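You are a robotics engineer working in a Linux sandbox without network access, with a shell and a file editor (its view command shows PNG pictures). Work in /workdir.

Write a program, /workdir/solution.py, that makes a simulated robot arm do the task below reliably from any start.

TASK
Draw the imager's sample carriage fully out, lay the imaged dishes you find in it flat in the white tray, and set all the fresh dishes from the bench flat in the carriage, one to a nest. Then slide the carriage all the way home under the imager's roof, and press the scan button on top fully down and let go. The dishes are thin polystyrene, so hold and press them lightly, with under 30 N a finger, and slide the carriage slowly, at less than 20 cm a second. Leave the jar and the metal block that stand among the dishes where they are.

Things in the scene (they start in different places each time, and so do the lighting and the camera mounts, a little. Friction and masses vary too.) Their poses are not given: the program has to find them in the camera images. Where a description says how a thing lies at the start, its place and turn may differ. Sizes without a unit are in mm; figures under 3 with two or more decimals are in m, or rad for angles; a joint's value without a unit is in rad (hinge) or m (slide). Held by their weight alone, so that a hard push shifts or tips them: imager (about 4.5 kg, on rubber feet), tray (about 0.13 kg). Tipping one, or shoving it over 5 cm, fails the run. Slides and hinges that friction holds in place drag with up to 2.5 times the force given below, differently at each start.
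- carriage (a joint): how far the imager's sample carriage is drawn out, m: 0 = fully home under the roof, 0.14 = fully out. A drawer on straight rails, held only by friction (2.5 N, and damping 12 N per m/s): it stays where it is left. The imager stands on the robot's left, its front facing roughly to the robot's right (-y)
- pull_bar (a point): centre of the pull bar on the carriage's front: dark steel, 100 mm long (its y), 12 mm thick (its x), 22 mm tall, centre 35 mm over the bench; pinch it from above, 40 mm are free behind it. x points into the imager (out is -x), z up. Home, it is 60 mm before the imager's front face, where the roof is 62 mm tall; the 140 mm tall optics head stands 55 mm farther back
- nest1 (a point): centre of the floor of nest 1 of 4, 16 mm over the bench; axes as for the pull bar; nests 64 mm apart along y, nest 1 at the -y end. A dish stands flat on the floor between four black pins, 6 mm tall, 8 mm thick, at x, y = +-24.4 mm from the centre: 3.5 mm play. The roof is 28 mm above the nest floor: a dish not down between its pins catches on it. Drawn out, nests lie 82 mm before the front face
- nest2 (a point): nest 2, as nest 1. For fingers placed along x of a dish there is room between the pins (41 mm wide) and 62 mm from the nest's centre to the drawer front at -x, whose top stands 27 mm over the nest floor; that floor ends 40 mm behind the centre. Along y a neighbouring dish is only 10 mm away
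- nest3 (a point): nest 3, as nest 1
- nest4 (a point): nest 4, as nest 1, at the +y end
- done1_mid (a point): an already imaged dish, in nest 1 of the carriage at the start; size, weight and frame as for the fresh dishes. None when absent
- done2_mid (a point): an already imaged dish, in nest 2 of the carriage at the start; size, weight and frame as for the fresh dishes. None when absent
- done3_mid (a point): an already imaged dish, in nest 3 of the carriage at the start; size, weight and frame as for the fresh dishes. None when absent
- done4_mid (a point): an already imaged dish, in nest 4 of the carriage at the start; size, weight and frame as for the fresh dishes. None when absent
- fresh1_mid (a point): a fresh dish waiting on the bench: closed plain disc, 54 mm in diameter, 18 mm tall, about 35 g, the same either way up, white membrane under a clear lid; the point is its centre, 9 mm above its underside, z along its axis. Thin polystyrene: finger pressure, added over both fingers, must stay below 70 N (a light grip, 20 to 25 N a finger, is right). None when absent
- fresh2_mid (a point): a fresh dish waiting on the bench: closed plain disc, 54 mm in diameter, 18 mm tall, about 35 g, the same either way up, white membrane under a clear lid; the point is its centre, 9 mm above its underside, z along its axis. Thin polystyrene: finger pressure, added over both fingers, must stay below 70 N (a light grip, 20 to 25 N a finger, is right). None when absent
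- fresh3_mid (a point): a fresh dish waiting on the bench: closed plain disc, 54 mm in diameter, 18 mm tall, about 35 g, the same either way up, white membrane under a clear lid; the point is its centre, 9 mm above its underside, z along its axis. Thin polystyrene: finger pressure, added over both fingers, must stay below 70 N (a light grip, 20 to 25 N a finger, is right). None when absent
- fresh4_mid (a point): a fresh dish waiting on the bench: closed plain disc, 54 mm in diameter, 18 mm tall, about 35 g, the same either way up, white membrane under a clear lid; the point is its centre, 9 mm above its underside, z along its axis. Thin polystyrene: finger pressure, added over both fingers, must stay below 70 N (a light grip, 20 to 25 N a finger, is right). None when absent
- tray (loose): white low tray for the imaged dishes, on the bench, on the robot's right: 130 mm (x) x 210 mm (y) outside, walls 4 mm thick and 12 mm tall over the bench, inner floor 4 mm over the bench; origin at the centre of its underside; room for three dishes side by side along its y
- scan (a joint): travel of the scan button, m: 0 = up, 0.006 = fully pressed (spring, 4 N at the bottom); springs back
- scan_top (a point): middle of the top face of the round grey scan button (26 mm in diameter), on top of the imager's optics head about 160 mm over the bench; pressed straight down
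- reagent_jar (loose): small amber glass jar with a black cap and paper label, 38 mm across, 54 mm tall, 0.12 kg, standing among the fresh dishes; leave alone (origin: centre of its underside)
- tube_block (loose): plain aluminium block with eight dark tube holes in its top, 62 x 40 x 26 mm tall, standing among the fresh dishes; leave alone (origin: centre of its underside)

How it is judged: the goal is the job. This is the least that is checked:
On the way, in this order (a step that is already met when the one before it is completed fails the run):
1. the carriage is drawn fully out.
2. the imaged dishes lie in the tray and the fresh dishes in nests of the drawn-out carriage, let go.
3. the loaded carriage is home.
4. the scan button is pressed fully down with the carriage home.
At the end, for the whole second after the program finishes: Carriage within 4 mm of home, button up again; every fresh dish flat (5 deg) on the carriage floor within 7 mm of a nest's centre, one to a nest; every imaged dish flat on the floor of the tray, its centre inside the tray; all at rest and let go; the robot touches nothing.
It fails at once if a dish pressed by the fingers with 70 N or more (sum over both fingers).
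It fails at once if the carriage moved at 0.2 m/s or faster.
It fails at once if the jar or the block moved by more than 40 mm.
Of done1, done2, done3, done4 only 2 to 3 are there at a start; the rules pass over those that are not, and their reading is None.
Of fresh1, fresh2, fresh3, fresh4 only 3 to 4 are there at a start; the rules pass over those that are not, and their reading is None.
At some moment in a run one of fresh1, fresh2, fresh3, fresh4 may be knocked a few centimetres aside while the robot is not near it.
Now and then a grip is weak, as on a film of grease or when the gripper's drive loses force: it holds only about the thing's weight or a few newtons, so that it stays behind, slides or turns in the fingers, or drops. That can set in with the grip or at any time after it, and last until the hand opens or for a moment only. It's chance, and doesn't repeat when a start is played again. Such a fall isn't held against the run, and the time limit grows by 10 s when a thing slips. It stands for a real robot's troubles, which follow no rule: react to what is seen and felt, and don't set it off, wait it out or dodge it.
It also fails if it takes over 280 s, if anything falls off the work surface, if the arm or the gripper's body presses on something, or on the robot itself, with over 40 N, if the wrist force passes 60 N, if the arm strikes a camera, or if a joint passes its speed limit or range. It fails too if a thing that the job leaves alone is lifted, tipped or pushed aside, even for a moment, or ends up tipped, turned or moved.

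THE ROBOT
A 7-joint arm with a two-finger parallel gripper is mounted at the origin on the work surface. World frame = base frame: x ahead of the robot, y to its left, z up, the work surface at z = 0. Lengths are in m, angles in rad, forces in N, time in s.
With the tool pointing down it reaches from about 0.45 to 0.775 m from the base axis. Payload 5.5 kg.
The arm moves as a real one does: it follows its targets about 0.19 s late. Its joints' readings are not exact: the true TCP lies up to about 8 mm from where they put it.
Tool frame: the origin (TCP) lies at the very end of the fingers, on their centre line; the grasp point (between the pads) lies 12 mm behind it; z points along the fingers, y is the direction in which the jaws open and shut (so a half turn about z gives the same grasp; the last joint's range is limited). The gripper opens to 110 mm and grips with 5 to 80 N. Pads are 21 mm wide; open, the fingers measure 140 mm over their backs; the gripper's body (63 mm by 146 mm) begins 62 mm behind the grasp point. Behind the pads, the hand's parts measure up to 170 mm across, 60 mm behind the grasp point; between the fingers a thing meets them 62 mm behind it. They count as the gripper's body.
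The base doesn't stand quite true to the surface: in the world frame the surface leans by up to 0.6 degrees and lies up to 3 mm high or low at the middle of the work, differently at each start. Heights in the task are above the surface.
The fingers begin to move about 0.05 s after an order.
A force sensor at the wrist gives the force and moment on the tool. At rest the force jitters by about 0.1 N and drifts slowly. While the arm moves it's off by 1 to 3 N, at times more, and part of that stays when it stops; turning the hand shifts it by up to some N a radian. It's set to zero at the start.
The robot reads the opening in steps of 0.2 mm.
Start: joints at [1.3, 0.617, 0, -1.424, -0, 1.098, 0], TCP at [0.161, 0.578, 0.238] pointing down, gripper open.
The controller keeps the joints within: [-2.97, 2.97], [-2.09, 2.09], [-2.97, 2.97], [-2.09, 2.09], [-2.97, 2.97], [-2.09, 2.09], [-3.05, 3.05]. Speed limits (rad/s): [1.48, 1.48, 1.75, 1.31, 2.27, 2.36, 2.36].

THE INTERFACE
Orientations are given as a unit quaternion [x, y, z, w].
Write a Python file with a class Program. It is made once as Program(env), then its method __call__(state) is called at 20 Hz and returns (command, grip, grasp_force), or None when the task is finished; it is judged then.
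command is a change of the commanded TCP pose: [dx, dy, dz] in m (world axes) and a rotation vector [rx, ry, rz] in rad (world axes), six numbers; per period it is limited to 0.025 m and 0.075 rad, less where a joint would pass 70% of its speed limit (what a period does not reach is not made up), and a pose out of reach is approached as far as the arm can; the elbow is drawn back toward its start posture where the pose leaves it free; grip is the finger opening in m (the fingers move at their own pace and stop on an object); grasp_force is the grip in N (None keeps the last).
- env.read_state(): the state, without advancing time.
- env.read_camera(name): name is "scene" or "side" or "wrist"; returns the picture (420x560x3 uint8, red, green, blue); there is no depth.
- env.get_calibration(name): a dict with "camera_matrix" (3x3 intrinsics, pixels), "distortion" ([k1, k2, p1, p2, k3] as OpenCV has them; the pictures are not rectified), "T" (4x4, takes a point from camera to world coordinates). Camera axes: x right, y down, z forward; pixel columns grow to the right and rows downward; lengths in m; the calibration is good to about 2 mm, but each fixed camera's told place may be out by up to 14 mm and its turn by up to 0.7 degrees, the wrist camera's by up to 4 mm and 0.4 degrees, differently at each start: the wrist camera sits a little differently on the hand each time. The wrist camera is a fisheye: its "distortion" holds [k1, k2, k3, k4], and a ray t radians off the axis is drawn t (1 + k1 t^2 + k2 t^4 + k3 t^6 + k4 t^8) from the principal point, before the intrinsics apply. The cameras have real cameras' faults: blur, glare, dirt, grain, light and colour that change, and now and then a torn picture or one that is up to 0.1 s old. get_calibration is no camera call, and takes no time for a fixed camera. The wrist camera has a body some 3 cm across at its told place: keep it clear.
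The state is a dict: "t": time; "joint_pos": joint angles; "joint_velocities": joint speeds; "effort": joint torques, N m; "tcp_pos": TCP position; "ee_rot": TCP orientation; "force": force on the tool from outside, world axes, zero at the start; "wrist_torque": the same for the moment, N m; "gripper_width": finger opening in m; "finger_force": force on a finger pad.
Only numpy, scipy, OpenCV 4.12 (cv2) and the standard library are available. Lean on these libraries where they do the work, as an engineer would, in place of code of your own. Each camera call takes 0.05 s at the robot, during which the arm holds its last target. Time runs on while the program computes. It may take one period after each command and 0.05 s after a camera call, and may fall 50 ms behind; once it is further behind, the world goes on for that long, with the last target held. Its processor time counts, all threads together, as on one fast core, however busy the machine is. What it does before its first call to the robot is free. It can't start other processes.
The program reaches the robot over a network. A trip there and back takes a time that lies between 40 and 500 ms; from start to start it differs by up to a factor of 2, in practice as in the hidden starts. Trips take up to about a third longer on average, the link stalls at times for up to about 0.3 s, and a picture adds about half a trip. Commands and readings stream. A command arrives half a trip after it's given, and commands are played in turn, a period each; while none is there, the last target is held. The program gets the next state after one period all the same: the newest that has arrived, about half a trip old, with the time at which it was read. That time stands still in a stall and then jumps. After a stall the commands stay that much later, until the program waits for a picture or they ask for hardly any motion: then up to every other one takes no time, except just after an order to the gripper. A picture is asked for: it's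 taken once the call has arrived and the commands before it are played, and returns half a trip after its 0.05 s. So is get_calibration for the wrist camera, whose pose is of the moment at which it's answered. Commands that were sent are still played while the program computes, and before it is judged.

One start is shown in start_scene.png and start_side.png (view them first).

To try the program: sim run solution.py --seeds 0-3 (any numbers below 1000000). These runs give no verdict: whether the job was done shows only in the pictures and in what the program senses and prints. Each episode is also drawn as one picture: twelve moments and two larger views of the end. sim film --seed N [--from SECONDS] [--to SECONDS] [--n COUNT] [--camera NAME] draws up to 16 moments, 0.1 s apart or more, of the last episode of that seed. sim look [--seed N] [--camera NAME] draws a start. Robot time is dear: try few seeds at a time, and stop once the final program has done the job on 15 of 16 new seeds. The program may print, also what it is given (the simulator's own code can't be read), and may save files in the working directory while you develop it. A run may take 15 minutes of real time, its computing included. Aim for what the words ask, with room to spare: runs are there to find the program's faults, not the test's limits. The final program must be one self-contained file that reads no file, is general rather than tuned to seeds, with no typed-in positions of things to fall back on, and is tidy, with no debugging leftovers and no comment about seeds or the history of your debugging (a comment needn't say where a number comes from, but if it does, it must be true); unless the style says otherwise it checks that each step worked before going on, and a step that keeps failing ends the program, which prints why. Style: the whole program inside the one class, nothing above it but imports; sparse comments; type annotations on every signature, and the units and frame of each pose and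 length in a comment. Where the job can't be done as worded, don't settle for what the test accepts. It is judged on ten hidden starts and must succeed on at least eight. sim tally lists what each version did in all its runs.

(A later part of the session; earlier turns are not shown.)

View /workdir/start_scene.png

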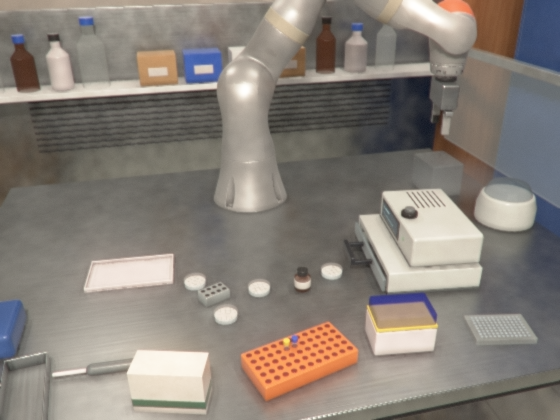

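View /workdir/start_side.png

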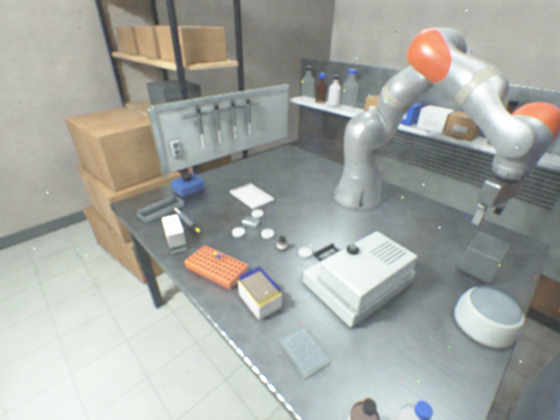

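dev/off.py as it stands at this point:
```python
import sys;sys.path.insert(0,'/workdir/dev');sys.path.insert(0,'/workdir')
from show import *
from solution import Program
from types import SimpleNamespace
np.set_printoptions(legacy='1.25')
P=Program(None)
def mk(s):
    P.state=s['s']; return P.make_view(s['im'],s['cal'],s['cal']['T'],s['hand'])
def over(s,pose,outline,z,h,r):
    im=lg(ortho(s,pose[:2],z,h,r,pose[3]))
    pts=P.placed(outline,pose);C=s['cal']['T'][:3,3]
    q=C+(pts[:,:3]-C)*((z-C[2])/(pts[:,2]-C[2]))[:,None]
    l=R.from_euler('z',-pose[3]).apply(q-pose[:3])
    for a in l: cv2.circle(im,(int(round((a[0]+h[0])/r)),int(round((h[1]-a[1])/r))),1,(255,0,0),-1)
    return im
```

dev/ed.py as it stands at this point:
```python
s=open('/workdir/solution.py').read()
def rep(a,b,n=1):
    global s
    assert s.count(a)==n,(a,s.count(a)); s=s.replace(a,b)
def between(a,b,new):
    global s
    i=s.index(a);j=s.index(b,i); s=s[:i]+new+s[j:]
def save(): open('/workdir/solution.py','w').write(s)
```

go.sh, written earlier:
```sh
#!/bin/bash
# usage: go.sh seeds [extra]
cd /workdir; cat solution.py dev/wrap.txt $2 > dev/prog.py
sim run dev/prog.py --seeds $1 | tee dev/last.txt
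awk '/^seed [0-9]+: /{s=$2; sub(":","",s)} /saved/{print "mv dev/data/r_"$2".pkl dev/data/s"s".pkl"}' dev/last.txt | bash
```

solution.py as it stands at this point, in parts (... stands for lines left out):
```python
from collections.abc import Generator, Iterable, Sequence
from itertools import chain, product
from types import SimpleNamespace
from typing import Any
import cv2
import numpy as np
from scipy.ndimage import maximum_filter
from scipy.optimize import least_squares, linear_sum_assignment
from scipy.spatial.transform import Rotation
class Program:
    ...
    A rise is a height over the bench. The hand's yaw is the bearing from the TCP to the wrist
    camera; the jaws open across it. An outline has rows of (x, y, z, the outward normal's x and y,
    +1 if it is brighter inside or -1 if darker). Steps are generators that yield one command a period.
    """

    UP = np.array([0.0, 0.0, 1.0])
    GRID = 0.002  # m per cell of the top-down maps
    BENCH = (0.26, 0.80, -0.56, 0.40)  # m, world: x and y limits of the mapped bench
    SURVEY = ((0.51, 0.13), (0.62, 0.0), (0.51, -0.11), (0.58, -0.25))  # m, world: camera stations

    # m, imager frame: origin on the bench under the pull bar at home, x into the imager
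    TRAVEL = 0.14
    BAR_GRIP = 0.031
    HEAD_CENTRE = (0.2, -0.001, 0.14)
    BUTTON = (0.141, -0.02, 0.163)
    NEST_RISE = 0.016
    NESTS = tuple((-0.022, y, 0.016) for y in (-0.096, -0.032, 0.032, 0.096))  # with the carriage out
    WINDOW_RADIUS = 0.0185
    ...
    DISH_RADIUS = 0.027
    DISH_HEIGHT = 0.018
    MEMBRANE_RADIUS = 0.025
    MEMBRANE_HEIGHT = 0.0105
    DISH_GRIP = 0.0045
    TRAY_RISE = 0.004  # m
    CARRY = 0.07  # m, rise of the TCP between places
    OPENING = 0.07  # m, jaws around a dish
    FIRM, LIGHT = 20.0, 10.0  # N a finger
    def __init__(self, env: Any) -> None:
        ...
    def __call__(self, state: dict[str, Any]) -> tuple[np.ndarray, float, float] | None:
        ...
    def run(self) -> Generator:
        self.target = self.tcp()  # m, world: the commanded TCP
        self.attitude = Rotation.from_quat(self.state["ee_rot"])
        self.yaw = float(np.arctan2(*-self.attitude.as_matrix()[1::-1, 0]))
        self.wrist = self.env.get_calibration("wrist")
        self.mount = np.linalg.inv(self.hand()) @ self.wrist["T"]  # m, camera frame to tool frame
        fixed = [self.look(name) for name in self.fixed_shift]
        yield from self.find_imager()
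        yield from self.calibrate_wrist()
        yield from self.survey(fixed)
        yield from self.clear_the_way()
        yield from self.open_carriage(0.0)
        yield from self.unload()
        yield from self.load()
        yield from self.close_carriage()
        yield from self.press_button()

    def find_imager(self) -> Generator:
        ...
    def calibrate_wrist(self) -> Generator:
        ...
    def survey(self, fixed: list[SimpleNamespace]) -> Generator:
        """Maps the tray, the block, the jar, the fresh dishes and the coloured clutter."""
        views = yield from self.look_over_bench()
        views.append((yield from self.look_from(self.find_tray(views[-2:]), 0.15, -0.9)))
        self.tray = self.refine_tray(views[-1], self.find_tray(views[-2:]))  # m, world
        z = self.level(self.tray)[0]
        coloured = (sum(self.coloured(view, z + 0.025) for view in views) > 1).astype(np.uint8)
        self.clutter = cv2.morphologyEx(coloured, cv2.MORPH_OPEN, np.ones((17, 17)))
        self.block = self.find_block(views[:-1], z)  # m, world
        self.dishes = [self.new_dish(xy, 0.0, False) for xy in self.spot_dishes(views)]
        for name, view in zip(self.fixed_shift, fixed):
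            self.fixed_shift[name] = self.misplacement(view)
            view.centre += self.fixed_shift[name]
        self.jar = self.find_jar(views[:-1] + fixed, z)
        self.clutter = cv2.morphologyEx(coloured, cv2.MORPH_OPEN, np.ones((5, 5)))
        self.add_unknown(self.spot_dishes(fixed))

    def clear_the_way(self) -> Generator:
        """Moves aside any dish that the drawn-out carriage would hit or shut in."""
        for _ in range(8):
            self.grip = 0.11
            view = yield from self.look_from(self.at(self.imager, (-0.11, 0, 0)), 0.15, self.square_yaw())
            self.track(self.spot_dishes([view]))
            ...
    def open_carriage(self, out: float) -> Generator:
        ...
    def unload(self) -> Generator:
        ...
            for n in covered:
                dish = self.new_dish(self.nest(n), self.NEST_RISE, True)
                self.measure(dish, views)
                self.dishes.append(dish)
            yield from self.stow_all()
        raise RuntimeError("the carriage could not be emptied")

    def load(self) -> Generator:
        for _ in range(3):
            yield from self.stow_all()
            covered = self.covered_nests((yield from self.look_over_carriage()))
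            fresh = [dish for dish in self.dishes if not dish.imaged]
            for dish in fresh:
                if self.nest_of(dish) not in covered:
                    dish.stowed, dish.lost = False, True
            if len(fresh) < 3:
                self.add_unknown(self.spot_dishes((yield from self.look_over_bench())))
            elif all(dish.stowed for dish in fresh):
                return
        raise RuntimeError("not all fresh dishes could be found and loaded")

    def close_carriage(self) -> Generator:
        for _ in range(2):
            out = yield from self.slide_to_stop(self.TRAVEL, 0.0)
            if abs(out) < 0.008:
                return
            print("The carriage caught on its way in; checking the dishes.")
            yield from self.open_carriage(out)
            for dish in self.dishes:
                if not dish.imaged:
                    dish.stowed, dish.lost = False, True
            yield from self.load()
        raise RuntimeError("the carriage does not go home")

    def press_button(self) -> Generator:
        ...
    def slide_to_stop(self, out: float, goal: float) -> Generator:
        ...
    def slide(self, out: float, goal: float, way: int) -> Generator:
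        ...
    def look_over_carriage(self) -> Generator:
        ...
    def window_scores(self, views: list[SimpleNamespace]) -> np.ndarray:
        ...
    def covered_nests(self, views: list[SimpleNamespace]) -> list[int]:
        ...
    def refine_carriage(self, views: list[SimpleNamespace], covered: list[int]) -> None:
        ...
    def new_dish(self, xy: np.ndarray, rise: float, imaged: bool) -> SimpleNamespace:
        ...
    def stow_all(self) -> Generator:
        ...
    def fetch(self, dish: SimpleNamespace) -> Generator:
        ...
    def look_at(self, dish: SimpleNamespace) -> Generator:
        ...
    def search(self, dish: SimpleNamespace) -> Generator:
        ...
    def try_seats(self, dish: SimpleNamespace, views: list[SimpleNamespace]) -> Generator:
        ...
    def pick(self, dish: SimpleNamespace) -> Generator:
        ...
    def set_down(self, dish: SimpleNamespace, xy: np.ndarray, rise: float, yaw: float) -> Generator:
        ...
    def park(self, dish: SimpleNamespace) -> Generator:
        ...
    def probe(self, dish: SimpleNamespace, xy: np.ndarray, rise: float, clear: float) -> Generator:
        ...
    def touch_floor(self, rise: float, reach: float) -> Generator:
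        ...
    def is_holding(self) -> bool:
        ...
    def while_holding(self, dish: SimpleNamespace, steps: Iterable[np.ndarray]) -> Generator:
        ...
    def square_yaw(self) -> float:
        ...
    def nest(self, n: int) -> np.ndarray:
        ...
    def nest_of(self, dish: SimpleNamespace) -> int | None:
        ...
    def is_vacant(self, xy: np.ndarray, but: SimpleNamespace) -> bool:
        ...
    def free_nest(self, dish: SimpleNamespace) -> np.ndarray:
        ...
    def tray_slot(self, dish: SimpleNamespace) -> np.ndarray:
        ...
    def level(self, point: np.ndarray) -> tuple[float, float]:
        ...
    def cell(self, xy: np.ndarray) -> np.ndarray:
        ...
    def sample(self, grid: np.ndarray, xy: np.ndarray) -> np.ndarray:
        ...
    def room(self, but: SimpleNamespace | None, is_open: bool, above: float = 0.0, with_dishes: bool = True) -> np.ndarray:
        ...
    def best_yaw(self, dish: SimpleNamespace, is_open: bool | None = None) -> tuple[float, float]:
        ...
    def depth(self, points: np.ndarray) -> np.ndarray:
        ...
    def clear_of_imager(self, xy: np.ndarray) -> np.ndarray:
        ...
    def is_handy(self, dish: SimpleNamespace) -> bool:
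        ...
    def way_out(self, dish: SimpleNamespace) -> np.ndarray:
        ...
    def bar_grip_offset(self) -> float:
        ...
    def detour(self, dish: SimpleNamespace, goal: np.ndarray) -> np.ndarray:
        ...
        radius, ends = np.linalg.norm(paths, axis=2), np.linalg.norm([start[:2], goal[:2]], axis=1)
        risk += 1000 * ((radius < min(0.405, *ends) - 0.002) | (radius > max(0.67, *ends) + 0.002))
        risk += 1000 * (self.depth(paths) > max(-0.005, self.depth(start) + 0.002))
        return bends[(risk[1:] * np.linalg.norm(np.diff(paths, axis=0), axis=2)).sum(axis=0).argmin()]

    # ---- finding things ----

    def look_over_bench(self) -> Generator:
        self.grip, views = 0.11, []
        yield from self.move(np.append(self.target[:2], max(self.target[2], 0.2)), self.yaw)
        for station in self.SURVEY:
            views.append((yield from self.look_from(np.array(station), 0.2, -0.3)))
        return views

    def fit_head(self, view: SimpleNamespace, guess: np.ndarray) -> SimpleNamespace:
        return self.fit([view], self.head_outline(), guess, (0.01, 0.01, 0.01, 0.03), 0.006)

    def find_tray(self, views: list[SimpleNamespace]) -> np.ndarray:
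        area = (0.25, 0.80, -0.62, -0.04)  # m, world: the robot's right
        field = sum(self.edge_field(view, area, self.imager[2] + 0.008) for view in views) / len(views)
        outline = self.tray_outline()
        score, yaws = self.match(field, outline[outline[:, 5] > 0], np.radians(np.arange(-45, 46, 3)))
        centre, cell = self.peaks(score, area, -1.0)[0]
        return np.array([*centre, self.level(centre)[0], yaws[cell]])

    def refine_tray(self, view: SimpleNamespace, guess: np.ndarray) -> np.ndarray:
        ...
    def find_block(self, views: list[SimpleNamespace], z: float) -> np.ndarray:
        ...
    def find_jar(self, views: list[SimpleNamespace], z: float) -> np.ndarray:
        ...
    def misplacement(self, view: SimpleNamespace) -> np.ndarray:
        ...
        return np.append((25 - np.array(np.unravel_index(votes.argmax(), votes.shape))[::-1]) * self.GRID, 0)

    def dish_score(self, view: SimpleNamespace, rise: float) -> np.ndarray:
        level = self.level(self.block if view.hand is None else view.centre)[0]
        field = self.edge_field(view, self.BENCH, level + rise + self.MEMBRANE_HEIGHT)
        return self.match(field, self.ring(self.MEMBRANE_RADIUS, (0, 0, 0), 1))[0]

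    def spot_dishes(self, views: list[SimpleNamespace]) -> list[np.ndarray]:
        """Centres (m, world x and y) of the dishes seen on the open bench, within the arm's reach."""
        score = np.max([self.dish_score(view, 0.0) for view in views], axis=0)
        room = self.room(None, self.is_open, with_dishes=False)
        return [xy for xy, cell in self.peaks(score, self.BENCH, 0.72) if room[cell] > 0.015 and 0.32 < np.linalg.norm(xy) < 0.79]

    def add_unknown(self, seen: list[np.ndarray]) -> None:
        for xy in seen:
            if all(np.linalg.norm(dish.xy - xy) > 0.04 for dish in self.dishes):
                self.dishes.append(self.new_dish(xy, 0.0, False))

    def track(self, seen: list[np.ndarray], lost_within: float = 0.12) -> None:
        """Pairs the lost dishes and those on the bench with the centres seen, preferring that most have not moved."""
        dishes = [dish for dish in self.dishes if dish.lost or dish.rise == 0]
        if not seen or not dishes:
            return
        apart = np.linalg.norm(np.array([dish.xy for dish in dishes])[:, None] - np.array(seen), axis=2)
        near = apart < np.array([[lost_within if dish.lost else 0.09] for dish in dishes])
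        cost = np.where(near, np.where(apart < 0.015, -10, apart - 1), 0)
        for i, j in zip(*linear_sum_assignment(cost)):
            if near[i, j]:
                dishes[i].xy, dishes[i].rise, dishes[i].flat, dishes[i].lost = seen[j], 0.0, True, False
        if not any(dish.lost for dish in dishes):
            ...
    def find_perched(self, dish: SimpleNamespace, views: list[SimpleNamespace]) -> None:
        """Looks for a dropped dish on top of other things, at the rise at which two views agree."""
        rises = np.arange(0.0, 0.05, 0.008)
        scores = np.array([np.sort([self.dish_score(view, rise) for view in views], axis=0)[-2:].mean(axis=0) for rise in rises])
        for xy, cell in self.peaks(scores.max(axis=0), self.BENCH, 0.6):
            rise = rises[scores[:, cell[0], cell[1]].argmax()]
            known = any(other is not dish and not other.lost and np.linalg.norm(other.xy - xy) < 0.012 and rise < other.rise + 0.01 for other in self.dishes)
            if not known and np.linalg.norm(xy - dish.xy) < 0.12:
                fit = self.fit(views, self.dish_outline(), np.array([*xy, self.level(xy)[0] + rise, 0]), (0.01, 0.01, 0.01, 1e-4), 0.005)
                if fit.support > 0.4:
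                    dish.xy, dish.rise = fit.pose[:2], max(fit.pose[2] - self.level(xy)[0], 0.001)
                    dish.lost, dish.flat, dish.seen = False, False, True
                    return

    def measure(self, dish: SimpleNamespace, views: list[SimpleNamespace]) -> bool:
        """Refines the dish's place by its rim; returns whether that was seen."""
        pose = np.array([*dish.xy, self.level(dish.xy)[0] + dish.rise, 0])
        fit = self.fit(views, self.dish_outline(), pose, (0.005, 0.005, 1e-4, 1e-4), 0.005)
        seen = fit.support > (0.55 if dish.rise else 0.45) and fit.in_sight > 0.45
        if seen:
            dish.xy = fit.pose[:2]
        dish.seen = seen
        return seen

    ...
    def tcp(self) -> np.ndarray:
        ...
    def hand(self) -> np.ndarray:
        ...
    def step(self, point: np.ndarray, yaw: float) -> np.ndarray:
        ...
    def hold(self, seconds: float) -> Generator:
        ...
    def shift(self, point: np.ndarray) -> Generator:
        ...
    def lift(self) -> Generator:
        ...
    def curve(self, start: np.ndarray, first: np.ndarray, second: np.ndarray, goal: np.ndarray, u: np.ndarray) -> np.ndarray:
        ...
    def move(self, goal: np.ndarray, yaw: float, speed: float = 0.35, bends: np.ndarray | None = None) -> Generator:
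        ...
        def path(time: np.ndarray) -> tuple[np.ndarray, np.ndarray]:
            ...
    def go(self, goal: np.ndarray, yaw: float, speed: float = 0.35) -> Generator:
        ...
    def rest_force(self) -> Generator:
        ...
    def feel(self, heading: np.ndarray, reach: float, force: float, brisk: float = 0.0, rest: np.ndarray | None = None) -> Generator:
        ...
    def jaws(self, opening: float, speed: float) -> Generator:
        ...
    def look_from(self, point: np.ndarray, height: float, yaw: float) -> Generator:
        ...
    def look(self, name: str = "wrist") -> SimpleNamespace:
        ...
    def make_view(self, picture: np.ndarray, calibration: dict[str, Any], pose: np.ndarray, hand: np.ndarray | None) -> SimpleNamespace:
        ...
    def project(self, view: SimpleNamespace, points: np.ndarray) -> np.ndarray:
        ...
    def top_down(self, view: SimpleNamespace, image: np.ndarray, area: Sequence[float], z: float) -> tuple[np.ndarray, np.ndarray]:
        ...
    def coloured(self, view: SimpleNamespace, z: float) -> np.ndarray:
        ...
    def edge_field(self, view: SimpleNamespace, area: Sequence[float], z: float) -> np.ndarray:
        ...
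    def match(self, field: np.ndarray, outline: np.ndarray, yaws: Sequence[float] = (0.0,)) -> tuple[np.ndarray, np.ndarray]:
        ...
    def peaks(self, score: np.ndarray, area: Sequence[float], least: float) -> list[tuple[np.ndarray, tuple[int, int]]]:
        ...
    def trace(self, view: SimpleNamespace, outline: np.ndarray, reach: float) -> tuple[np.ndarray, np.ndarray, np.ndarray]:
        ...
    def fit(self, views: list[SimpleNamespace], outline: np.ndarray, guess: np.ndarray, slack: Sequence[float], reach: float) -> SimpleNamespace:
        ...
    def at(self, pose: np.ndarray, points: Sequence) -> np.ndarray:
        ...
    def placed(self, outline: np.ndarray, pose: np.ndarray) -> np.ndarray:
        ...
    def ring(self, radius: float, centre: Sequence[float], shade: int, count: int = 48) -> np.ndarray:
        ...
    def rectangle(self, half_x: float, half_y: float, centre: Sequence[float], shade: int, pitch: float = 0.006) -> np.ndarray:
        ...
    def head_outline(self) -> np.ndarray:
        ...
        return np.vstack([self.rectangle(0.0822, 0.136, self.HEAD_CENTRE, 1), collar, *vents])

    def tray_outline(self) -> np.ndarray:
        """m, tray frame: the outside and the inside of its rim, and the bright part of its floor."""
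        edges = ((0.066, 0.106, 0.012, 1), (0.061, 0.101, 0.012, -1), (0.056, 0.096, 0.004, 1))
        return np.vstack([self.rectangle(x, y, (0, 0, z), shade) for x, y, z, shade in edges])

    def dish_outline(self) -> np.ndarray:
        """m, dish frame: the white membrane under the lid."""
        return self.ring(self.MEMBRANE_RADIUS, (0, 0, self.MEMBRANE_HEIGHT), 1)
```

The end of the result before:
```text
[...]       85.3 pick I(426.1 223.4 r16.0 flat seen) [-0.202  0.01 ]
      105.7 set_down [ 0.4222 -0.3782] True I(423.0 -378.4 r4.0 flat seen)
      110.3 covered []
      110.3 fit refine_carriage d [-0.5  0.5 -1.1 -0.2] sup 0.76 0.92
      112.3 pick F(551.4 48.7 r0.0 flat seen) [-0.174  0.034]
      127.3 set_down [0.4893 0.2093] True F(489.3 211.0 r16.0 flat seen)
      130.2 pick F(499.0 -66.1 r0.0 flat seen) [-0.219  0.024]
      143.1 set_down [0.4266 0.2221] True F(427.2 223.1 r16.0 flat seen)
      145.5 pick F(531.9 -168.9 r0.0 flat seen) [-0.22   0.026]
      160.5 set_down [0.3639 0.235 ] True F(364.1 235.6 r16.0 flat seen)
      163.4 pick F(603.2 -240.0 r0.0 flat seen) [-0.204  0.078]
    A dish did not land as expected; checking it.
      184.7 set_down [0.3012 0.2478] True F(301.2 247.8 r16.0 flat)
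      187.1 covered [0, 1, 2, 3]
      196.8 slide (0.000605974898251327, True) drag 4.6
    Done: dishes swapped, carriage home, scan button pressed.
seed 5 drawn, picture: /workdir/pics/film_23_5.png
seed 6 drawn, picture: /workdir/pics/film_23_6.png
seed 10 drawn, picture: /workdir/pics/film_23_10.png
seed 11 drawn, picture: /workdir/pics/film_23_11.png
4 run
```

```bash
cd /workdir; cat > dev/t14.py <<'EOF'
from off import *
def ov(s):
    v=mk(s);o=P.top_down(v,s['im'],P.BENCH,0.013)[0]; o=(lg(o) if s['hand'] is not None else o)[:380].copy()
    sc=P.match(P.edge_field(v,P.BENCH,0.013),P.ring(0.025,(0,0,0),1))[0]
    o=o[::-1].copy()
    for xy,c in P.peaks(sc,P.BENCH,0.62):
        if c[0]<380: cv2.putText(o,'%.2f'%sc[c],(int(c[1])-14,379-int(c[0])-13),0,0.4,(255,0,0),1)
    cv2.putText(o,'%s %.0f'%(s['who'][0] if s['who'] else '',s['s']['t']),(2,12),0,0.45,(0,160,0),1)
    return o
if __name__=='__main__':
  sh,L=load(6); ims=[ov(s) for s in sh if 149<s['s']['t']<162][:7]
  sh,L=load(10); ims+=[ov(s) for s in sh[:2]+sh[5:10]]
  sh,L=load(5); ims+=[ov(s) for s in sh[:2]+[x for x in sh if 143<x['s']['t']<158][-5:]]
  sheet(ims,'dev/a.png',7)
EOF
python3 dev/t14.py
```

View /workdir/dev/a.png

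View /workdir/pics/film_23_6.png

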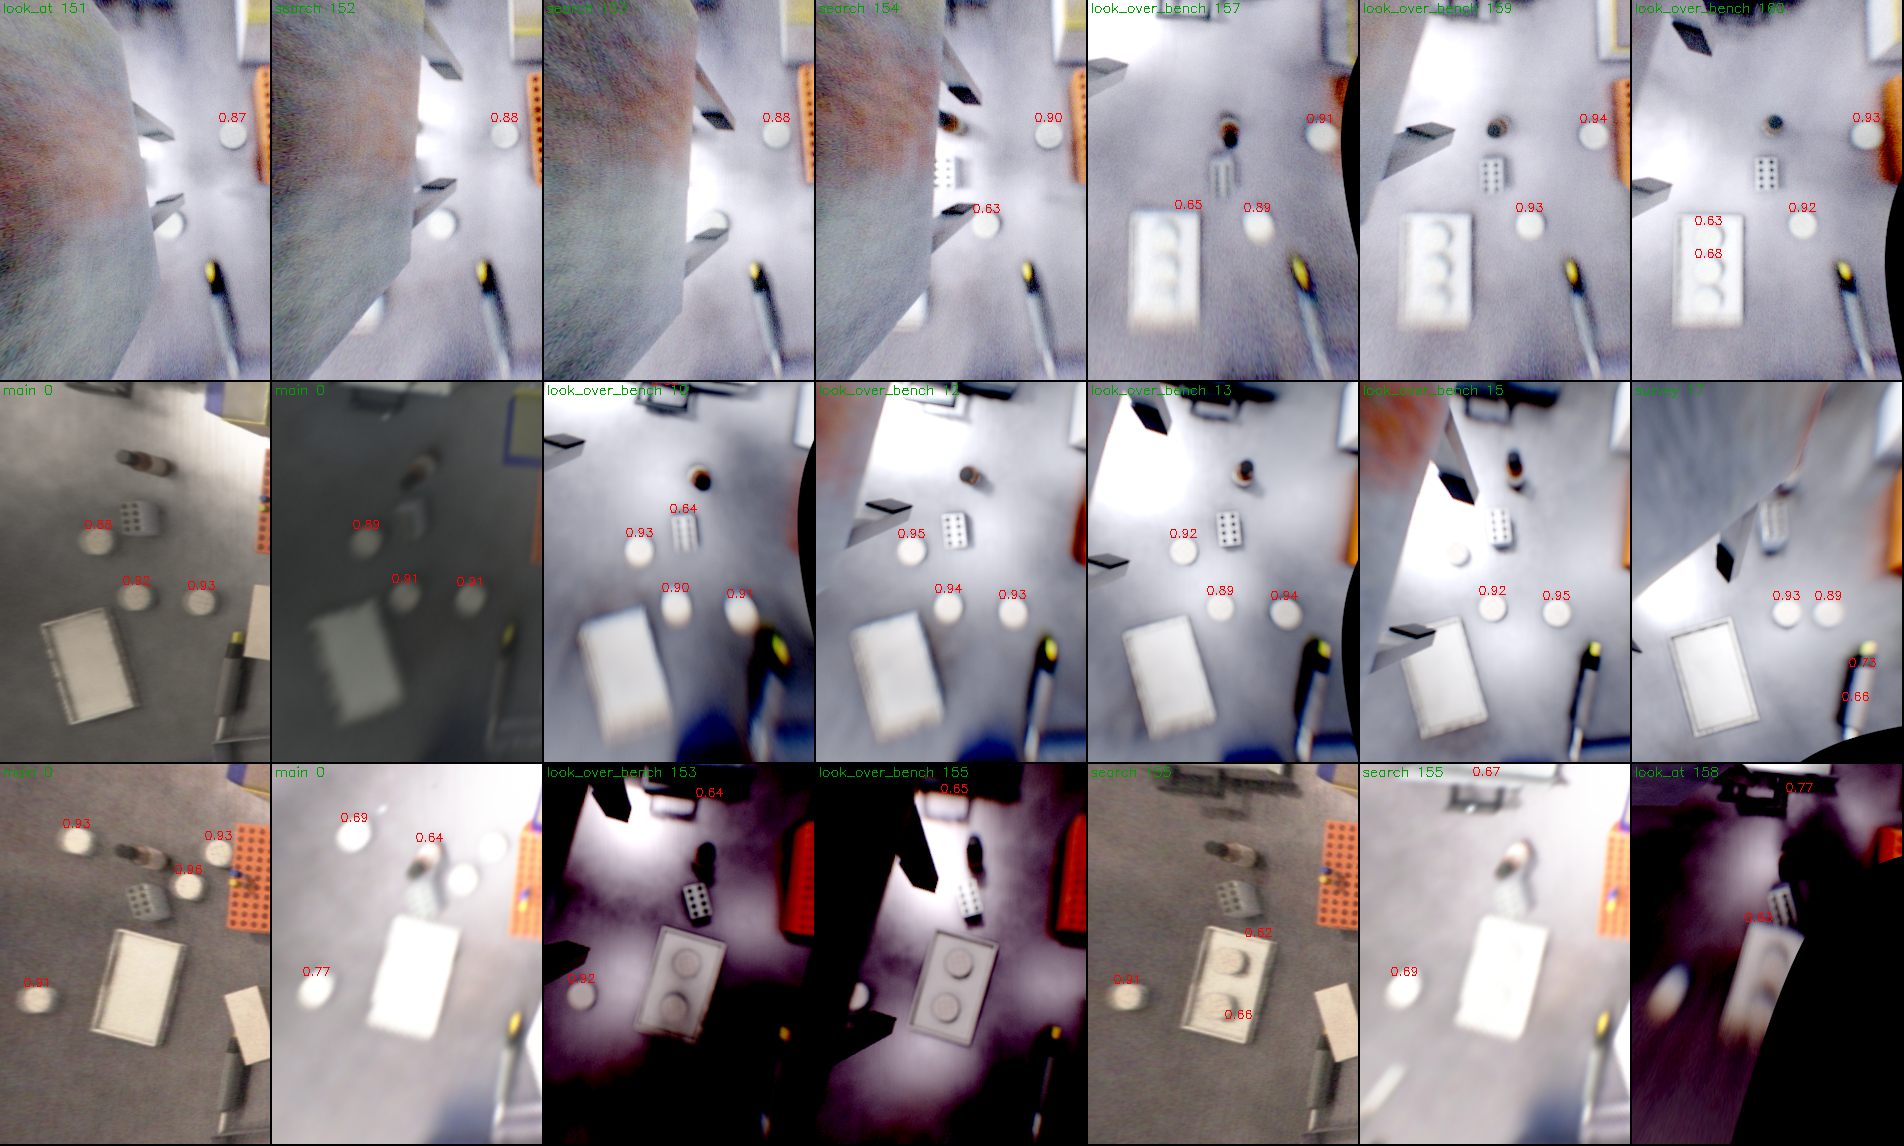

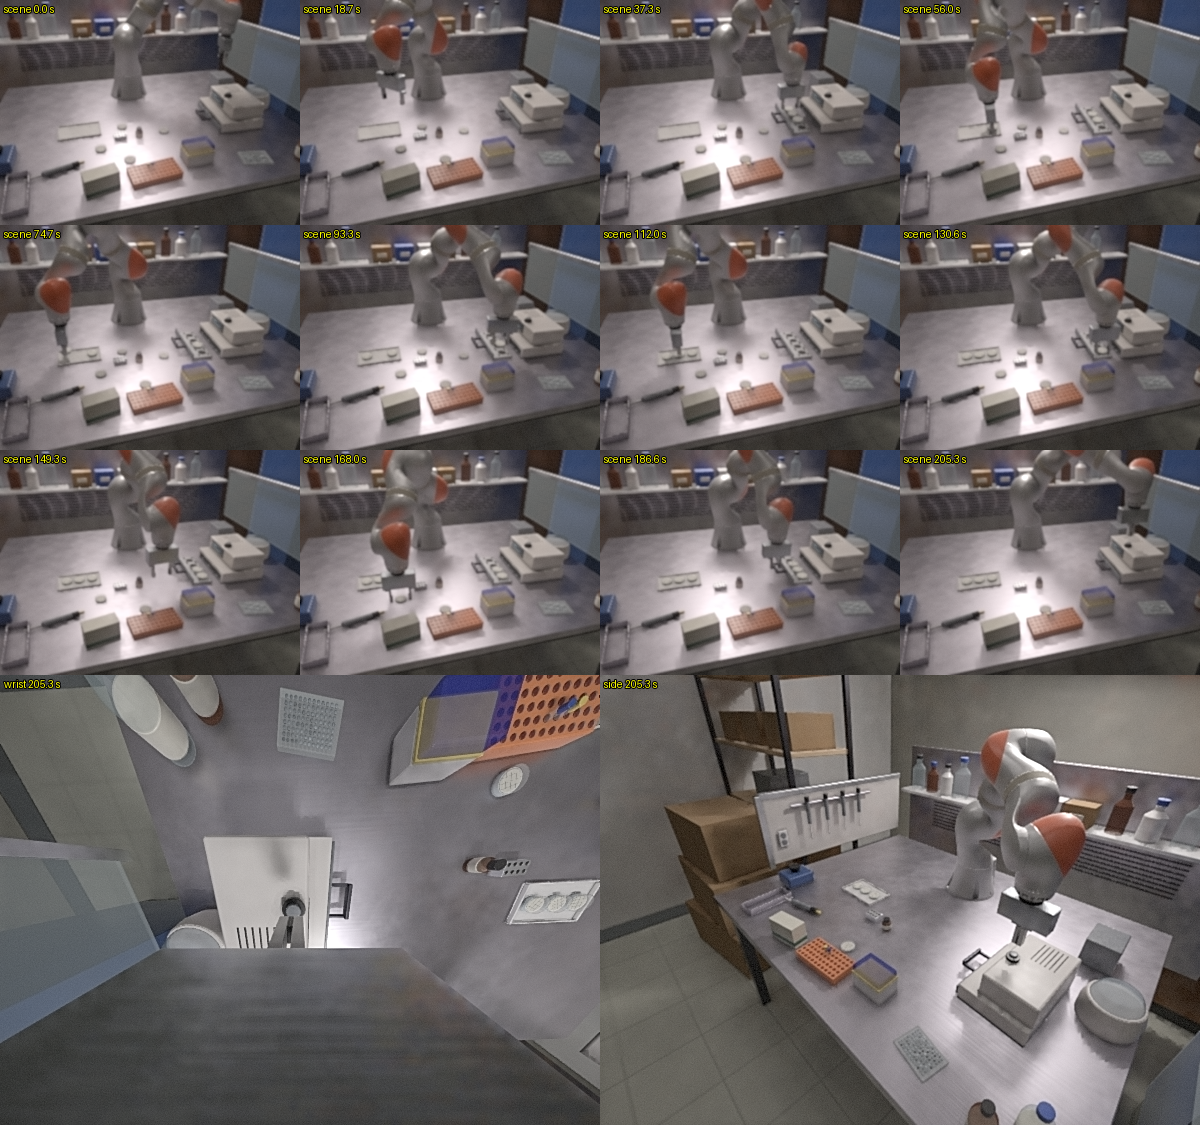

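```bash
cd /workdir; cat > dev/t15.py <<'EOF'
from off import *
rows=[]
for k in (0,1,3,4,5,6,10,11):
    sh,L=load(k); P.heights=sh[-1]['heights']; sv=[s for s in sh if s['who'][:1]==['survey']][0]; imager=sv['imager']; P.imager=imager
    for s in sh:
        w=s['who'][0] if s['who'] else 'x'
        if w not in('look_at','search','look_over_bench','survey','clear_the_way','main'): continue
        v=mk(s); z=P.level(v.centre if s['hand'] is not None else np.array([.55,-.1]))[0]
        sc=P.match(P.edge_field(v,P.BENCH,z+0.0105),P.ring(0.025,(0,0,0),1))[0]
        for xy,c in P.peaks(sc,P.BENCH,0.62):
            if P.depth(xy)>-0.1 and P.depth(xy)>-0.16 and s['s']['t']>30 or P.depth(xy)>-0.03 or np.linalg.norm(xy)>0.79: continue
            f=P.fit([v],P.dish_outline(),np.array([*xy,P.level(xy)[0],0]),(0.005,0.005,1e-4,1e-4),0.005)
            rows.append((k,round(s['s']['t']),w if s['hand'] is not None else 'FIXED',*(xy*1e3).round().astype(int).tolist(),round(float(sc[c]),2),round(f.support,2),round(np.linalg.norm(v.centre[:2]-xy)/v.centre[2],2)))
pickle.dump(rows,open('dev/rows.pkl','wb'))
good=[r for r in rows if r[5]>0.85]
def real(r): return sum(g[0]==r[0] and np.hypot(g[3]-r[3],g[4]-r[4])<(40 if r[2]=='FIXED' else 14) for g in good if g[2]!='FIXED')>=1
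print(len(rows),len(good))
print('FALSE');[print(r) for r in sorted(rows,key=lambda r:-r[5]) if not real(r) and r[5]>0.68]
print('REAL low');[print(r) for r in rows if real(r) and (r[5]<0.8 or r[6]<0.4) and r[7]<1.0]
EOF
python3 dev/t15.py
```

```text
495 277
FALSE
(0, 0, 'FIXED', 424, 66, 0.94, 0.56, 1.31)
(0, 0, 'FIXED', 388, 74, 0.91, 0.69, 1.71)
(3, 0, 'FIXED', 582, 114, 0.89, 0.08, 1.1)
(11, 129, 'look_at', 498, -66, 0.83, 0.85, 0.09)
(5, 128, 'look_at', 712, -48, 0.82, 0.35, 0.34)
(0, 11, 'look_over_bench', 426, 58, 0.8, 1.0, 0.33)
(10, 102, 'look_at', 566, 18, 0.8, 0.46, 1.24)
(10, 104, 'search', 568, 18, 0.8, 0.5, 1.26)
(11, 130, 'look_at', 500, -66, 0.8, 0.81, 0.01)
(5, 165, 'search', 538, 120, 0.78, 0.25, 1.05)
(6, 161, 'FIXED', 420, 170, 0.78, 0.33, 1.2)
(0, 20, 'clear_the_way', 426, 58, 0.77, 1.0, 0.35)
(3, 0, 'FIXED', 590, 104, 0.77, 0.29, 1.5)
(5, 144, 'look_at', 636, -132, 0.77, 0.4, 0.52)
(5, 158, 'look_at', 594, 118, 0.77, 0.29, 0.01)
(5, 175, 'look_at', 594, 118, 0.77, 0.25, 0.01)
(5, 150, 'look_over_bench', 594, -170, 0.76, 0.21, 0.92)
(10, 115, 'look_at', 566, 20, 0.76, 0.38, 1.28)
(3, 48, 'search', 592, 136, 0.75, 0.29, 0.54)
(3, 190, 'search', 590, 136, 0.75, 0.27, 0.5)
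(5, 12, 'look_over_bench', 722, -34, 0.75, 0.33, 0.32)
(5, 161, 'look_at', 538, 118, 0.75, 0.17, 1.25)
(5, 167, 'look_over_bench', 594, -170, 0.75, 0.17, 0.92)
(10, 106, 'search', 568, 18, 0.75, 0.44, 1.09)
(5, 169, 'look_over_bench', 594, 116, 0.74, 0.31, 0.35)
(4, 124, 'look_at', 524, 16, 0.73, 0.65, 0.89)
(5, 152, 'look_over_bench', 594, 116, 0.73, 0.48, 0.35)
(0, 0, 'FIXED', 578, 14, 0.72, 0.08, 1.2)
(3, 191, 'search', 596, 132, 0.72, 0.27, 0.69)
(5, 148, 'search', 626, -128, 0.72, 0.35, 0.41)
(0, 0, 'FIXED', 600, -120, 0.71, 0.17, 1.31)
(0, 131, 'search', 356, 70, 0.71, 1.0, 0.48)
(0, 146, 'search', 564, 94, 0.7, 0.29, 0.26)
(0, 147, 'search', 496, 112, 0.7, 0.15, 0.4)
(3, 143, 'search', 482, -158, 0.7, 0.12, 1.48)
(3, 144, 'search', 482, -160, 0.7, 0.25, 1.6)
(5, 89, 'look_at', 590, -168, 0.7, 0.27, 1.2)
(5, 90, 'look_at', 592, -172, 0.7, 0.21, 1.0)
(5, 128, 'look_at', 768, -124, 0.7, 0.31, 0.71)
(5, 145, 'search', 554, -330, 0.7, 0.19, 1.51)
(6, 161, 'FIXED', 510, 180, 0.7, 0.1, 1.65)
(3, 10, 'look_over_bench', 480, -166, 0.69, 0.44, 0.88)
(3, 20, 'clear_the_way', 480, -166, 0.69, 0.52, 1.11)
(3, 98, 'search', 480, -162, 0.69, 0.38, 1.31)
(4, 41, 'clear_the_way', 470, -104, 0.69, 0.33, 0.55)
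(4, 139, 'look_at', 526, 14, 0.69, 0.27, 1.15)
(5, 12, 'look_over_bench', 762, -124, 0.69, 0.4, 0.56)
(5, 90, 'look_at', 516, -148, 0.69, 0.29, 0.77)
REAL low
(0, 11, 'look_over_bench', 674, 64, 0.69, 0.88, 0.52)
(0, 111, 'look_at', 522, -72, 0.77, 0.73, 0.92)
(0, 146, 'search', 520, -72, 0.72, 0.46, 0.94)
(1, 13, 'look_over_bench', 468, -20, 0.77, 0.83, 0.29)
(1, 131, 'look_at', 466, -238, 0.66, 0.74, 0.89)
(3, 13, 'look_over_bench', 532, -16, 0.76, 0.96, 0.29)
(3, 15, 'look_over_bench', 534, -14, 0.67, 0.7, 0.71)
(3, 100, 'look_at', 634, 50, 0.73, 0.95, 0.37)
(3, 110, 'look_at', 634, 50, 0.73, 0.95, 0.36)
(5, 20, 'clear_the_way', 420, 54, 0.65, 0.9, 0.47)
(5, 89, 'look_at', 438, 12, 0.78, 0.79, 0.31)
(5, 89, 'look_at', 630, -42, 0.67, 0.6, 0.86)
(5, 113, 'look_at', 638, -42, 0.78, 0.71, 0.41)
(6, 13, 'look_over_bench', 526, 78, 0.63, 0.67, 0.36)
(6, 14, 'look_over_bench', 432, -122, 0.67, 0.79, 0.23)
(6, 154, 'search', 600, -250, 0.63, 0.76, 0.58)
(10, 82, 'look_at', 450, -140, 0.69, 0.88, 0.11)
(10, 109, 'look_over_bench', 486, 30, 0.65, 0.31, 0.3)
(11, 112, 'look_at', 552, 48, 0.75, 0.85, 0.01)
(11, 146, 'look_at', 532, -168, 0.66, 0.81, 0.01)
(11, 163, 'look_at', 604, -240, 0.7, 0.81, 0.01)
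```

```bash
cd /workdir; python3 - <<'EOF'
import sys;sys.path.insert(0,'/workdir/dev')
from ed import *
rep("BENCH = (0.26, 0.80, -0.56, 0.40)","BENCH = (0.20, 0.82, -0.60, 0.40)")
rep("self.coloured(view, z + 0.025)","self.coloured(view, z)")
between("    def spot_dishes(","    def add_unknown(",'''    def spot_dishes(self, views: list[SimpleNamespace]) -> list[np.ndarray]:
        """Centres (m, world x and y) of the dishes seen on the open bench, each from the view most nearly above it."""
        room, sightings = self.room(None, self.is_open, with_dishes=False), []
        for view in views:
            for xy, cell in self.peaks(self.dish_score(view, 0.0), self.BENCH, 0.82 if view.hand is None else 0.6):
                slant = np.linalg.norm(view.centre[:2] - xy) / view.centre[2]
                if room[cell] < 0.015 or not 0.32 < np.linalg.norm(xy) < 0.79:
                    continue
                # Patches of glare are round and bright too, but have no sharp rim.
                if view.hand is None or (slant < 1 and self.fit_dish([view], xy, 0.0).support > 0.56):
                    sightings.append((slant, xy))
        centres: list[np.ndarray] = []
        for _, xy in sorted(sightings, key=lambda sighting: sighting[0]):
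            if all(np.linalg.norm(xy - centre) > 0.04 for centre in centres):
                centres.append(xy)
        return centres

''')
rep('''        pose = np.array([*dish.xy, self.level(dish.xy)[0] + dish.rise, 0])
        fit = self.fit(views, self.dish_outline(), pose, (0.005, 0.005, 1e-4, 1e-4), 0.005)
''','''        fit = self.fit_dish(views, dish.xy, dish.rise)
''')
rep("fit = self.fit(views, self.dish_outline(), np.array([*xy, self.level(xy)[0] + rise, 0]), (0.01, 0.01, 0.01, 1e-4), 0.005)","fit = self.fit_dish(views, xy, rise, 0.01)")
rep("    def find_tray(",'''    def fit_dish(self, views: list[SimpleNamespace], xy: np.ndarray, rise: float, rise_error: float = 1e-4) -> SimpleNamespace:
        membrane = self.ring(self.MEMBRANE_RADIUS, (0, 0, self.MEMBRANE_HEIGHT), 1)  # m, dish frame
        return self.fit(views, membrane, np.array([*xy, self.level(xy)[0] + rise, 0]), (0.005, 0.005, rise_error, 1e-4), 0.005)

    def find_tray(''')
import ed
ed.s=ed.s[:ed.s.index("\n    def dish_outline(")]
between("    def load(","    def close_carriage(",'''    def load(self) -> Generator:
        for _ in range(4):
            yield from self.stow_all()
            if sum(not dish.imaged for dish in self.dishes) < len(self.NESTS):
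                self.add_unknown(self.spot_dishes((yield from self.look_over_bench(self.SURVEY[:0:-1]))))
            covered = self.covered_nests((yield from self.look_over_carriage()))
            fresh = [dish for dish in self.dishes if not dish.imaged]
            for dish in fresh:
                if dish.stowed and self.nest_of(dish) not in covered:
                    dish.stowed, dish.lost = False, True
            if len(fresh) >= 3 and all(dish.stowed for dish in fresh):
                return
        raise RuntimeError("not all fresh dishes could be found and loaded")

''')
rep("    def look_over_bench(self) -> Generator:\n        self.grip, views = 0.11, []\n        yield from self.move(np.append(self.target[:2], max(self.target[2], 0.2)), self.yaw)\n        for station in self.SURVEY:",
"    def look_over_bench(self, stations: Sequence[tuple[float, float]] = SURVEY) -> Generator:\n        self.grip, views = 0.11, []\n        for station in stations:")
save()
w=open('/workdir/dev/wrap.txt').read()
w=w.replace("who=sys._getframe(1).f_code.co_name\n","who=sys._getframe(1).f_code.co_name\n        if who=='fit_dish': who=sys._getframe(2).f_code.co_name\n").replace("if who!='refine_tray' and","if who not in('refine_tray','spot_dishes') and")
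open('/workdir/dev/wrap.txt','w').write(w)
EOF
grep -n "look_over_bench" solution.py; dev/go.sh 6,12,13,14 > /dev/null; grep -v -E "fit measure|feel .* hit|fit_head" dev/last.txt | cut -c1-330
```

```text
127:        views = yield from self.look_over_bench()
180:                self.add_unknown(self.spot_dishes((yield from self.look_over_bench(self.SURVEY[:0:-1]))))
357:            views = yield from self.look_over_bench()
615:    def look_over_bench(self, stations: Sequence[tuple[float, float]] = SURVEY) -> Generator:
seed 6: ran (205.96 s, 2.1 s of it while the program computed)
  peaks (forces smoothed over 0.04 s; joint_speed as a share of its limit): {'wrist_N': 17.05, 'joint_speed': 0.62}
  printed:
    saved 82934
      17.2 tray [ 0.412  -0.338   0.0074  0.    ] [ 0.4125 -0.3371  0.0071 -0.0115]
      17.2 imager [0.4632 0.3008 0.0086 1.511 ] block [ 0.526  -0.148   0.0074  1.5708] jar [ 0.542 -0.054] {'scene': array([0., 0., 0.]), 'side': array([-0.002, -0.026,  0.   ])} ['F(600.0 -248.0 r0.0 flat)', 'F(528.0 76.0 r0.0 flat)', 'F(434.0 -122.0 r0.0 flat)', 'F(708.0 -136.0 r0.0 flat)']
      31.7 slide (0.14143209053503542, True) drag 6.0
      34.5 covered [1, 2, 3]
      34.5 fit refine_carriage d [ 0.   1.2 -0.9  0. ] sup 0.79 1.00
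      34.5 pick I(366.0 284.4 r16.0 flat) [-0.06  0.01]
      63.3 set_down [ 0.4133 -0.2731] True I(414.3 -272.8 r4.0 flat seen)
      63.3 pick I(429.9 280.5 r16.0 flat) [-0.06  0.01]
      83.0 set_down [ 0.4118 -0.4011] True I(412.9 -397.4 r4.0 flat seen)
      83.0 pick I(495.1 277.3 r16.0 flat seen) [-0.06  0.01]
      106.8 set_down [ 0.4125 -0.3371] True I(413.5 -335.3 r4.0 flat seen)
      111.7 covered []
      111.7 fit refine_carriage d [-0.1  0.   1.6  0.6] sup 0.75 0.88
      113.4 pick F(527.1 75.5 r0.0 flat seen) [-0.032  0.028]
      126.6 set_down [0.5575 0.273 ] True F(557.5 273.0 r16.0 flat)
      129.0 pick F(432.9 -122.2 r0.0 flat seen) [-0.101  0.058]
      141.9 set_down [0.4936 0.2767] True F(493.6 276.7 r16.0 flat)
      145.5 pick F(724.8 -70.8 r0.0 flat seen) [-0.097  0.022]
      163.3 set_down [0.4297 0.2805] True F(429.7 280.5 r16.0 flat)
      166.2 pick F(599.4 -249.0 r0.0 flat seen) [-0.045  0.046]
      181.9 set_down [0.3659 0.2843] True F(365.9 284.3 r16.0 flat)
      184.2 covered [0, 1, 2, 3]
      194.1 slide (0.0004453504763634703, True) drag 5.9
    Done: dishes swapped, carriage home, scan button pressed.
seed 12: ran (231.67 s, 2.36 s of it while the program computed)
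  peaks (forces smoothed over 0.04 s; joint_speed as a share of its limit): {'wrist_N': 17.57, 'joint_speed': 0.56}
  printed:
    saved 95405
      16.7 tray [ 0.504  -0.394   0.0042  0.2094] [ 0.5102 -0.4011  0.0108  0.2062]
      16.7 imager [0.4916 0.2814 0.0049 1.422 ] block [ 0.552  -0.24    0.0042  1.9199] jar [ 0.596 -0.04 ] {'scene': array([-0.026, -0.002,  0.   ]), 'side': array([ 0.002, -0.002,  0.   ])} ['F(488.0 100.0 r0.0 flat)', 'F(516.0 -40.0 r0.0 flat)', 'F(708.0 -14.0 r0.0 flat)', 'F(448.0 -266.0 r0.0 flat)', 'F(372.0 -276.0 r0.0 fla
      22.0 pick F(488.3 99.3 r0.0 flat seen) [-0.149  0.065]
      41.4 set_down [0.48 0.07] True F(479.8 69.4 r0.0 flat seen)
      53.2 slide (0.14112114311800233, True) drag 6.2
      55.8 covered [1, 2, 3]
      55.8 fit refine_carriage d [ 4.8  0.1 -0.7  0. ] sup 0.78 1.00
      55.8 pick I(395.5 271.4 r16.0 flat seen) [-0.149  0.01 ]
      80.9 set_down [ 0.4971 -0.3385] True I(497.0 -337.2 r4.0 flat seen)
      80.9 pick I(461.3 261.2 r16.0 flat seen) [-0.149  0.01 ]
    A dish did not land as expected; checking it.
      105.7 set_down [ 0.5233 -0.4637] True I(523.2 -462.8 r4.0 flat seen)
      105.7 pick I(522.6 255.3 r16.0 flat seen) [-0.149  0.01 ]
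      125.0 set_down [ 0.5102 -0.4011] True I(510.0 -400.1 r4.0 flat seen)
      129.7 covered []
      129.7 fit refine_carriage d [-0.9 -0.4  2.   3. ] sup 0.75 0.88
      131.9 pick F(479.7 69.7 r0.0 flat seen) [0.668 0.022]
      144.6 set_down [0.5871 0.2443] True F(587.4 243.4 r16.0 flat seen)
      146.3 pick F(707.1 -13.6 r0.0 flat seen) [-0.107  0.059]
      162.5 set_down [0.5238 0.2536] True F(523.5 253.3 r16.0 flat seen)
      164.3 pick F(514.4 -39.4 r0.0 flat seen) [-0.164  0.048]
      177.2 set_down [0.4605 0.2629] True F(461.4 262.2 r16.0 flat seen)
      180.2 search F(372.0 -276.0 r0.0 flat)
    A dish is not where it should be; looking for it.
      190.6 searched F(372.0 -276.0 r0.0 flat lost)
      192.6 pick F(449.3 -266.5 r0.0 flat seen) [-1.233  0.023]
      207.7 set_down [0.3971 0.2722] True F(397.4 271.7 r16.0 flat seen)
      209.9 covered [0, 1, 2, 3]
      219.9 slide (-0.00040878224410499767, True) drag 6.1
    Done: dishes swapped, carriage home, scan button pressed.
seed 13: ran (212.42 s, 2.13 s of it while the program computed)
  peaks (forces smoothed over 0.04 s; joint_speed as a share of its limit): {'wrist_N': 23.83, 'joint_speed': 0.56}
  printed:
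    saved 80946
      16.7 tray [ 0.534  -0.378   0.0044  0.    ] [ 0.5338 -0.3785  0.0048  0.0087]
      16.7 imager [0.5343 0.2272 0.0051 1.4678] block [ 0.554  -0.192   0.0044  1.3963] jar [0.526 0.   ] {'scene': array([-0.008, -0.01 ,  0.   ]), 'side': array([ 0.014, -0.002,  0.   ])} ['F(452.0 -142.0 r0.0 flat)', 'F(428.0 122.0 r0.0 flat)', 'F(616.0 -88.0 r0.0 flat)', 'F(674.0 -196.0 r0.0 flat)']
      21.9 pick F(428.1 122.2 r0.0 flat seen) [-0.071  0.067]
      47.1 set_down [ 0.458 -0.054] True F(457.3 -54.4 r0.0 flat seen)
      59.0 slide (0.14142160882209784, True) drag 4.8
      61.8 covered [0, 1, 2]
      61.8 fit refine_carriage d [-2.1  0.2 -0.1 -0. ] sup 0.94 0.50
      61.8 pick I(498.0 207.3 r16.0 flat) [-0.103  0.01 ]
      84.3 set_down [ 0.5333 -0.3145] True I(532.5 -316.5 r4.0 flat seen)
      84.3 pick I(561.6 202.3 r16.0 flat seen) [-0.103  0.01 ]
      101.8 set_down [ 0.5344 -0.4425] True I(533.5 -441.8 r4.0 flat seen)
      101.8 pick I(625.6 191.7 r16.0 flat seen) [-0.103  0.01 ]
      121.8 set_down [ 0.5338 -0.3785] True I(532.7 -377.5 r4.0 flat seen)
      126.3 covered []
      126.3 fit refine_carriage d [ 1.3 -0.4  2.1 -2.7] sup 0.92 0.88
      127.9 pick F(469.9 8.9 r0.0 flat seen) [-0.068  0.026]
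      141.4 set_down [0.6265 0.1936] True F(626.5 193.6 r16.0 flat)
      143.2 pick F(615.2 -88.8 r0.0 flat seen) [-0.143  0.033]
      155.8 set_down [0.5629 0.2003] True F(562.9 200.3 r16.0 flat)
      158.0 pick F(450.9 -143.5 r0.0 flat seen) [-0.134  0.076]
      171.7 set_down [0.4992 0.2071] True F(499.2 207.1 r16.0 flat)
      174.0 pick F(672.3 -195.2 r0.0 flat seen) [-0.108  0.064]
      188.4 set_down [0.4356 0.2138] True F(435.6 213.8 r16.0 flat)
      190.7 covered [0, 1, 2, 3]
      201.0 slide (-0.0010300220324785947, True) drag 4.8
    Done: dishes swapped, carriage home, scan button pressed.
seed 14: ran (189.11 s, 2.13 s of it while the program computed)
  peaks (forces smoothed over 0.04 s; joint_speed as a share of its limit): {'wrist_N': 13.8, 'joint_speed': 0.56}
  printed:
    saved 79655
      15.4 tray [ 0.438  -0.394   0.0018 -0.0524] [ 0.4396 -0.3947  0.0056 -0.0617]
      15.4 imager [0.5285 0.2294 0.002  1.6998] block [ 0.586  -0.196   0.0018  1.0472] jar [ 0.522 -0.022] {'scene': array([ 0.   , -0.012,  0.   ]), 'side': array([-0.014, -0.004,  0.   ])} ['F(528.0 -128.0 r0.0 flat)', 'F(414.0 -136.0 r0.0 flat)', 'F(640.0 -274.0 r0.0 flat)']
      28.8 slide (0.14174104515743066, True) drag 4.0
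      31.4 covered [0, 2, 3]
      31.4 fit refine_carriage d [1.8 0.9 1.4 0. ] sup 0.79 1.00
      31.4 pick I(629.0 220.6 r16.0 flat seen) [0.129 0.01 ]
      58.4 set_down [ 0.4435 -0.3309] True I(443.3 -329.7 r4.0 flat seen)
      58.4 pick I(501.1 203.0 r16.0 flat seen) [0.129 0.01 ]
      79.4 set_down [ 0.4357 -0.4586] True I(435.6 -457.8 r4.0 flat seen)
      79.4 pick I(438.8 192.9 r16.0 flat seen) [0.129 0.01 ]
      97.4 set_down [ 0.4396 -0.3947] True I(439.5 -393.3 r4.0 flat seen)
      101.8 covered []
      101.8 fit refine_carriage d [-0.  -0.3  1.5  5.4] sup 0.73 0.90
      105.0 pick F(493.4 -96.5 r0.0 flat seen) [0.418 0.022]
      118.1 set_down [0.6286 0.2193] True F(629.2 219.0 r16.0 flat seen)
      120.6 pick F(414.3 -136.2 r0.0 flat seen) [0.119 0.097]
      133.3 set_down [0.5652 0.2107] True F(564.8 210.6 r16.0 flat seen)
      135.9 pick F(638.6 -270.5 r0.0 flat seen) [0.123 0.023]
    A dish did not land as expected; checking it.
      159.7 set_down [0.5017 0.2022] True F(504.0 202.1 r16.0 flat seen)
      167.9 covered [0, 1, 2]
      177.7 slide (-0.00039660722346092863, True) drag 4.0
    Done: dishes swapped, carriage home, scan button pressed.
seed 6 drawn, picture: /workdir/pics/film_27_6.png
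seed 12 drawn, picture: /workdir/pics/film_27_12.png
seed 13 drawn, picture: /workdir/pics/film_27_13.png
seed 14 drawn, picture: /workdir/pics/film_27_14.png
4 run
```

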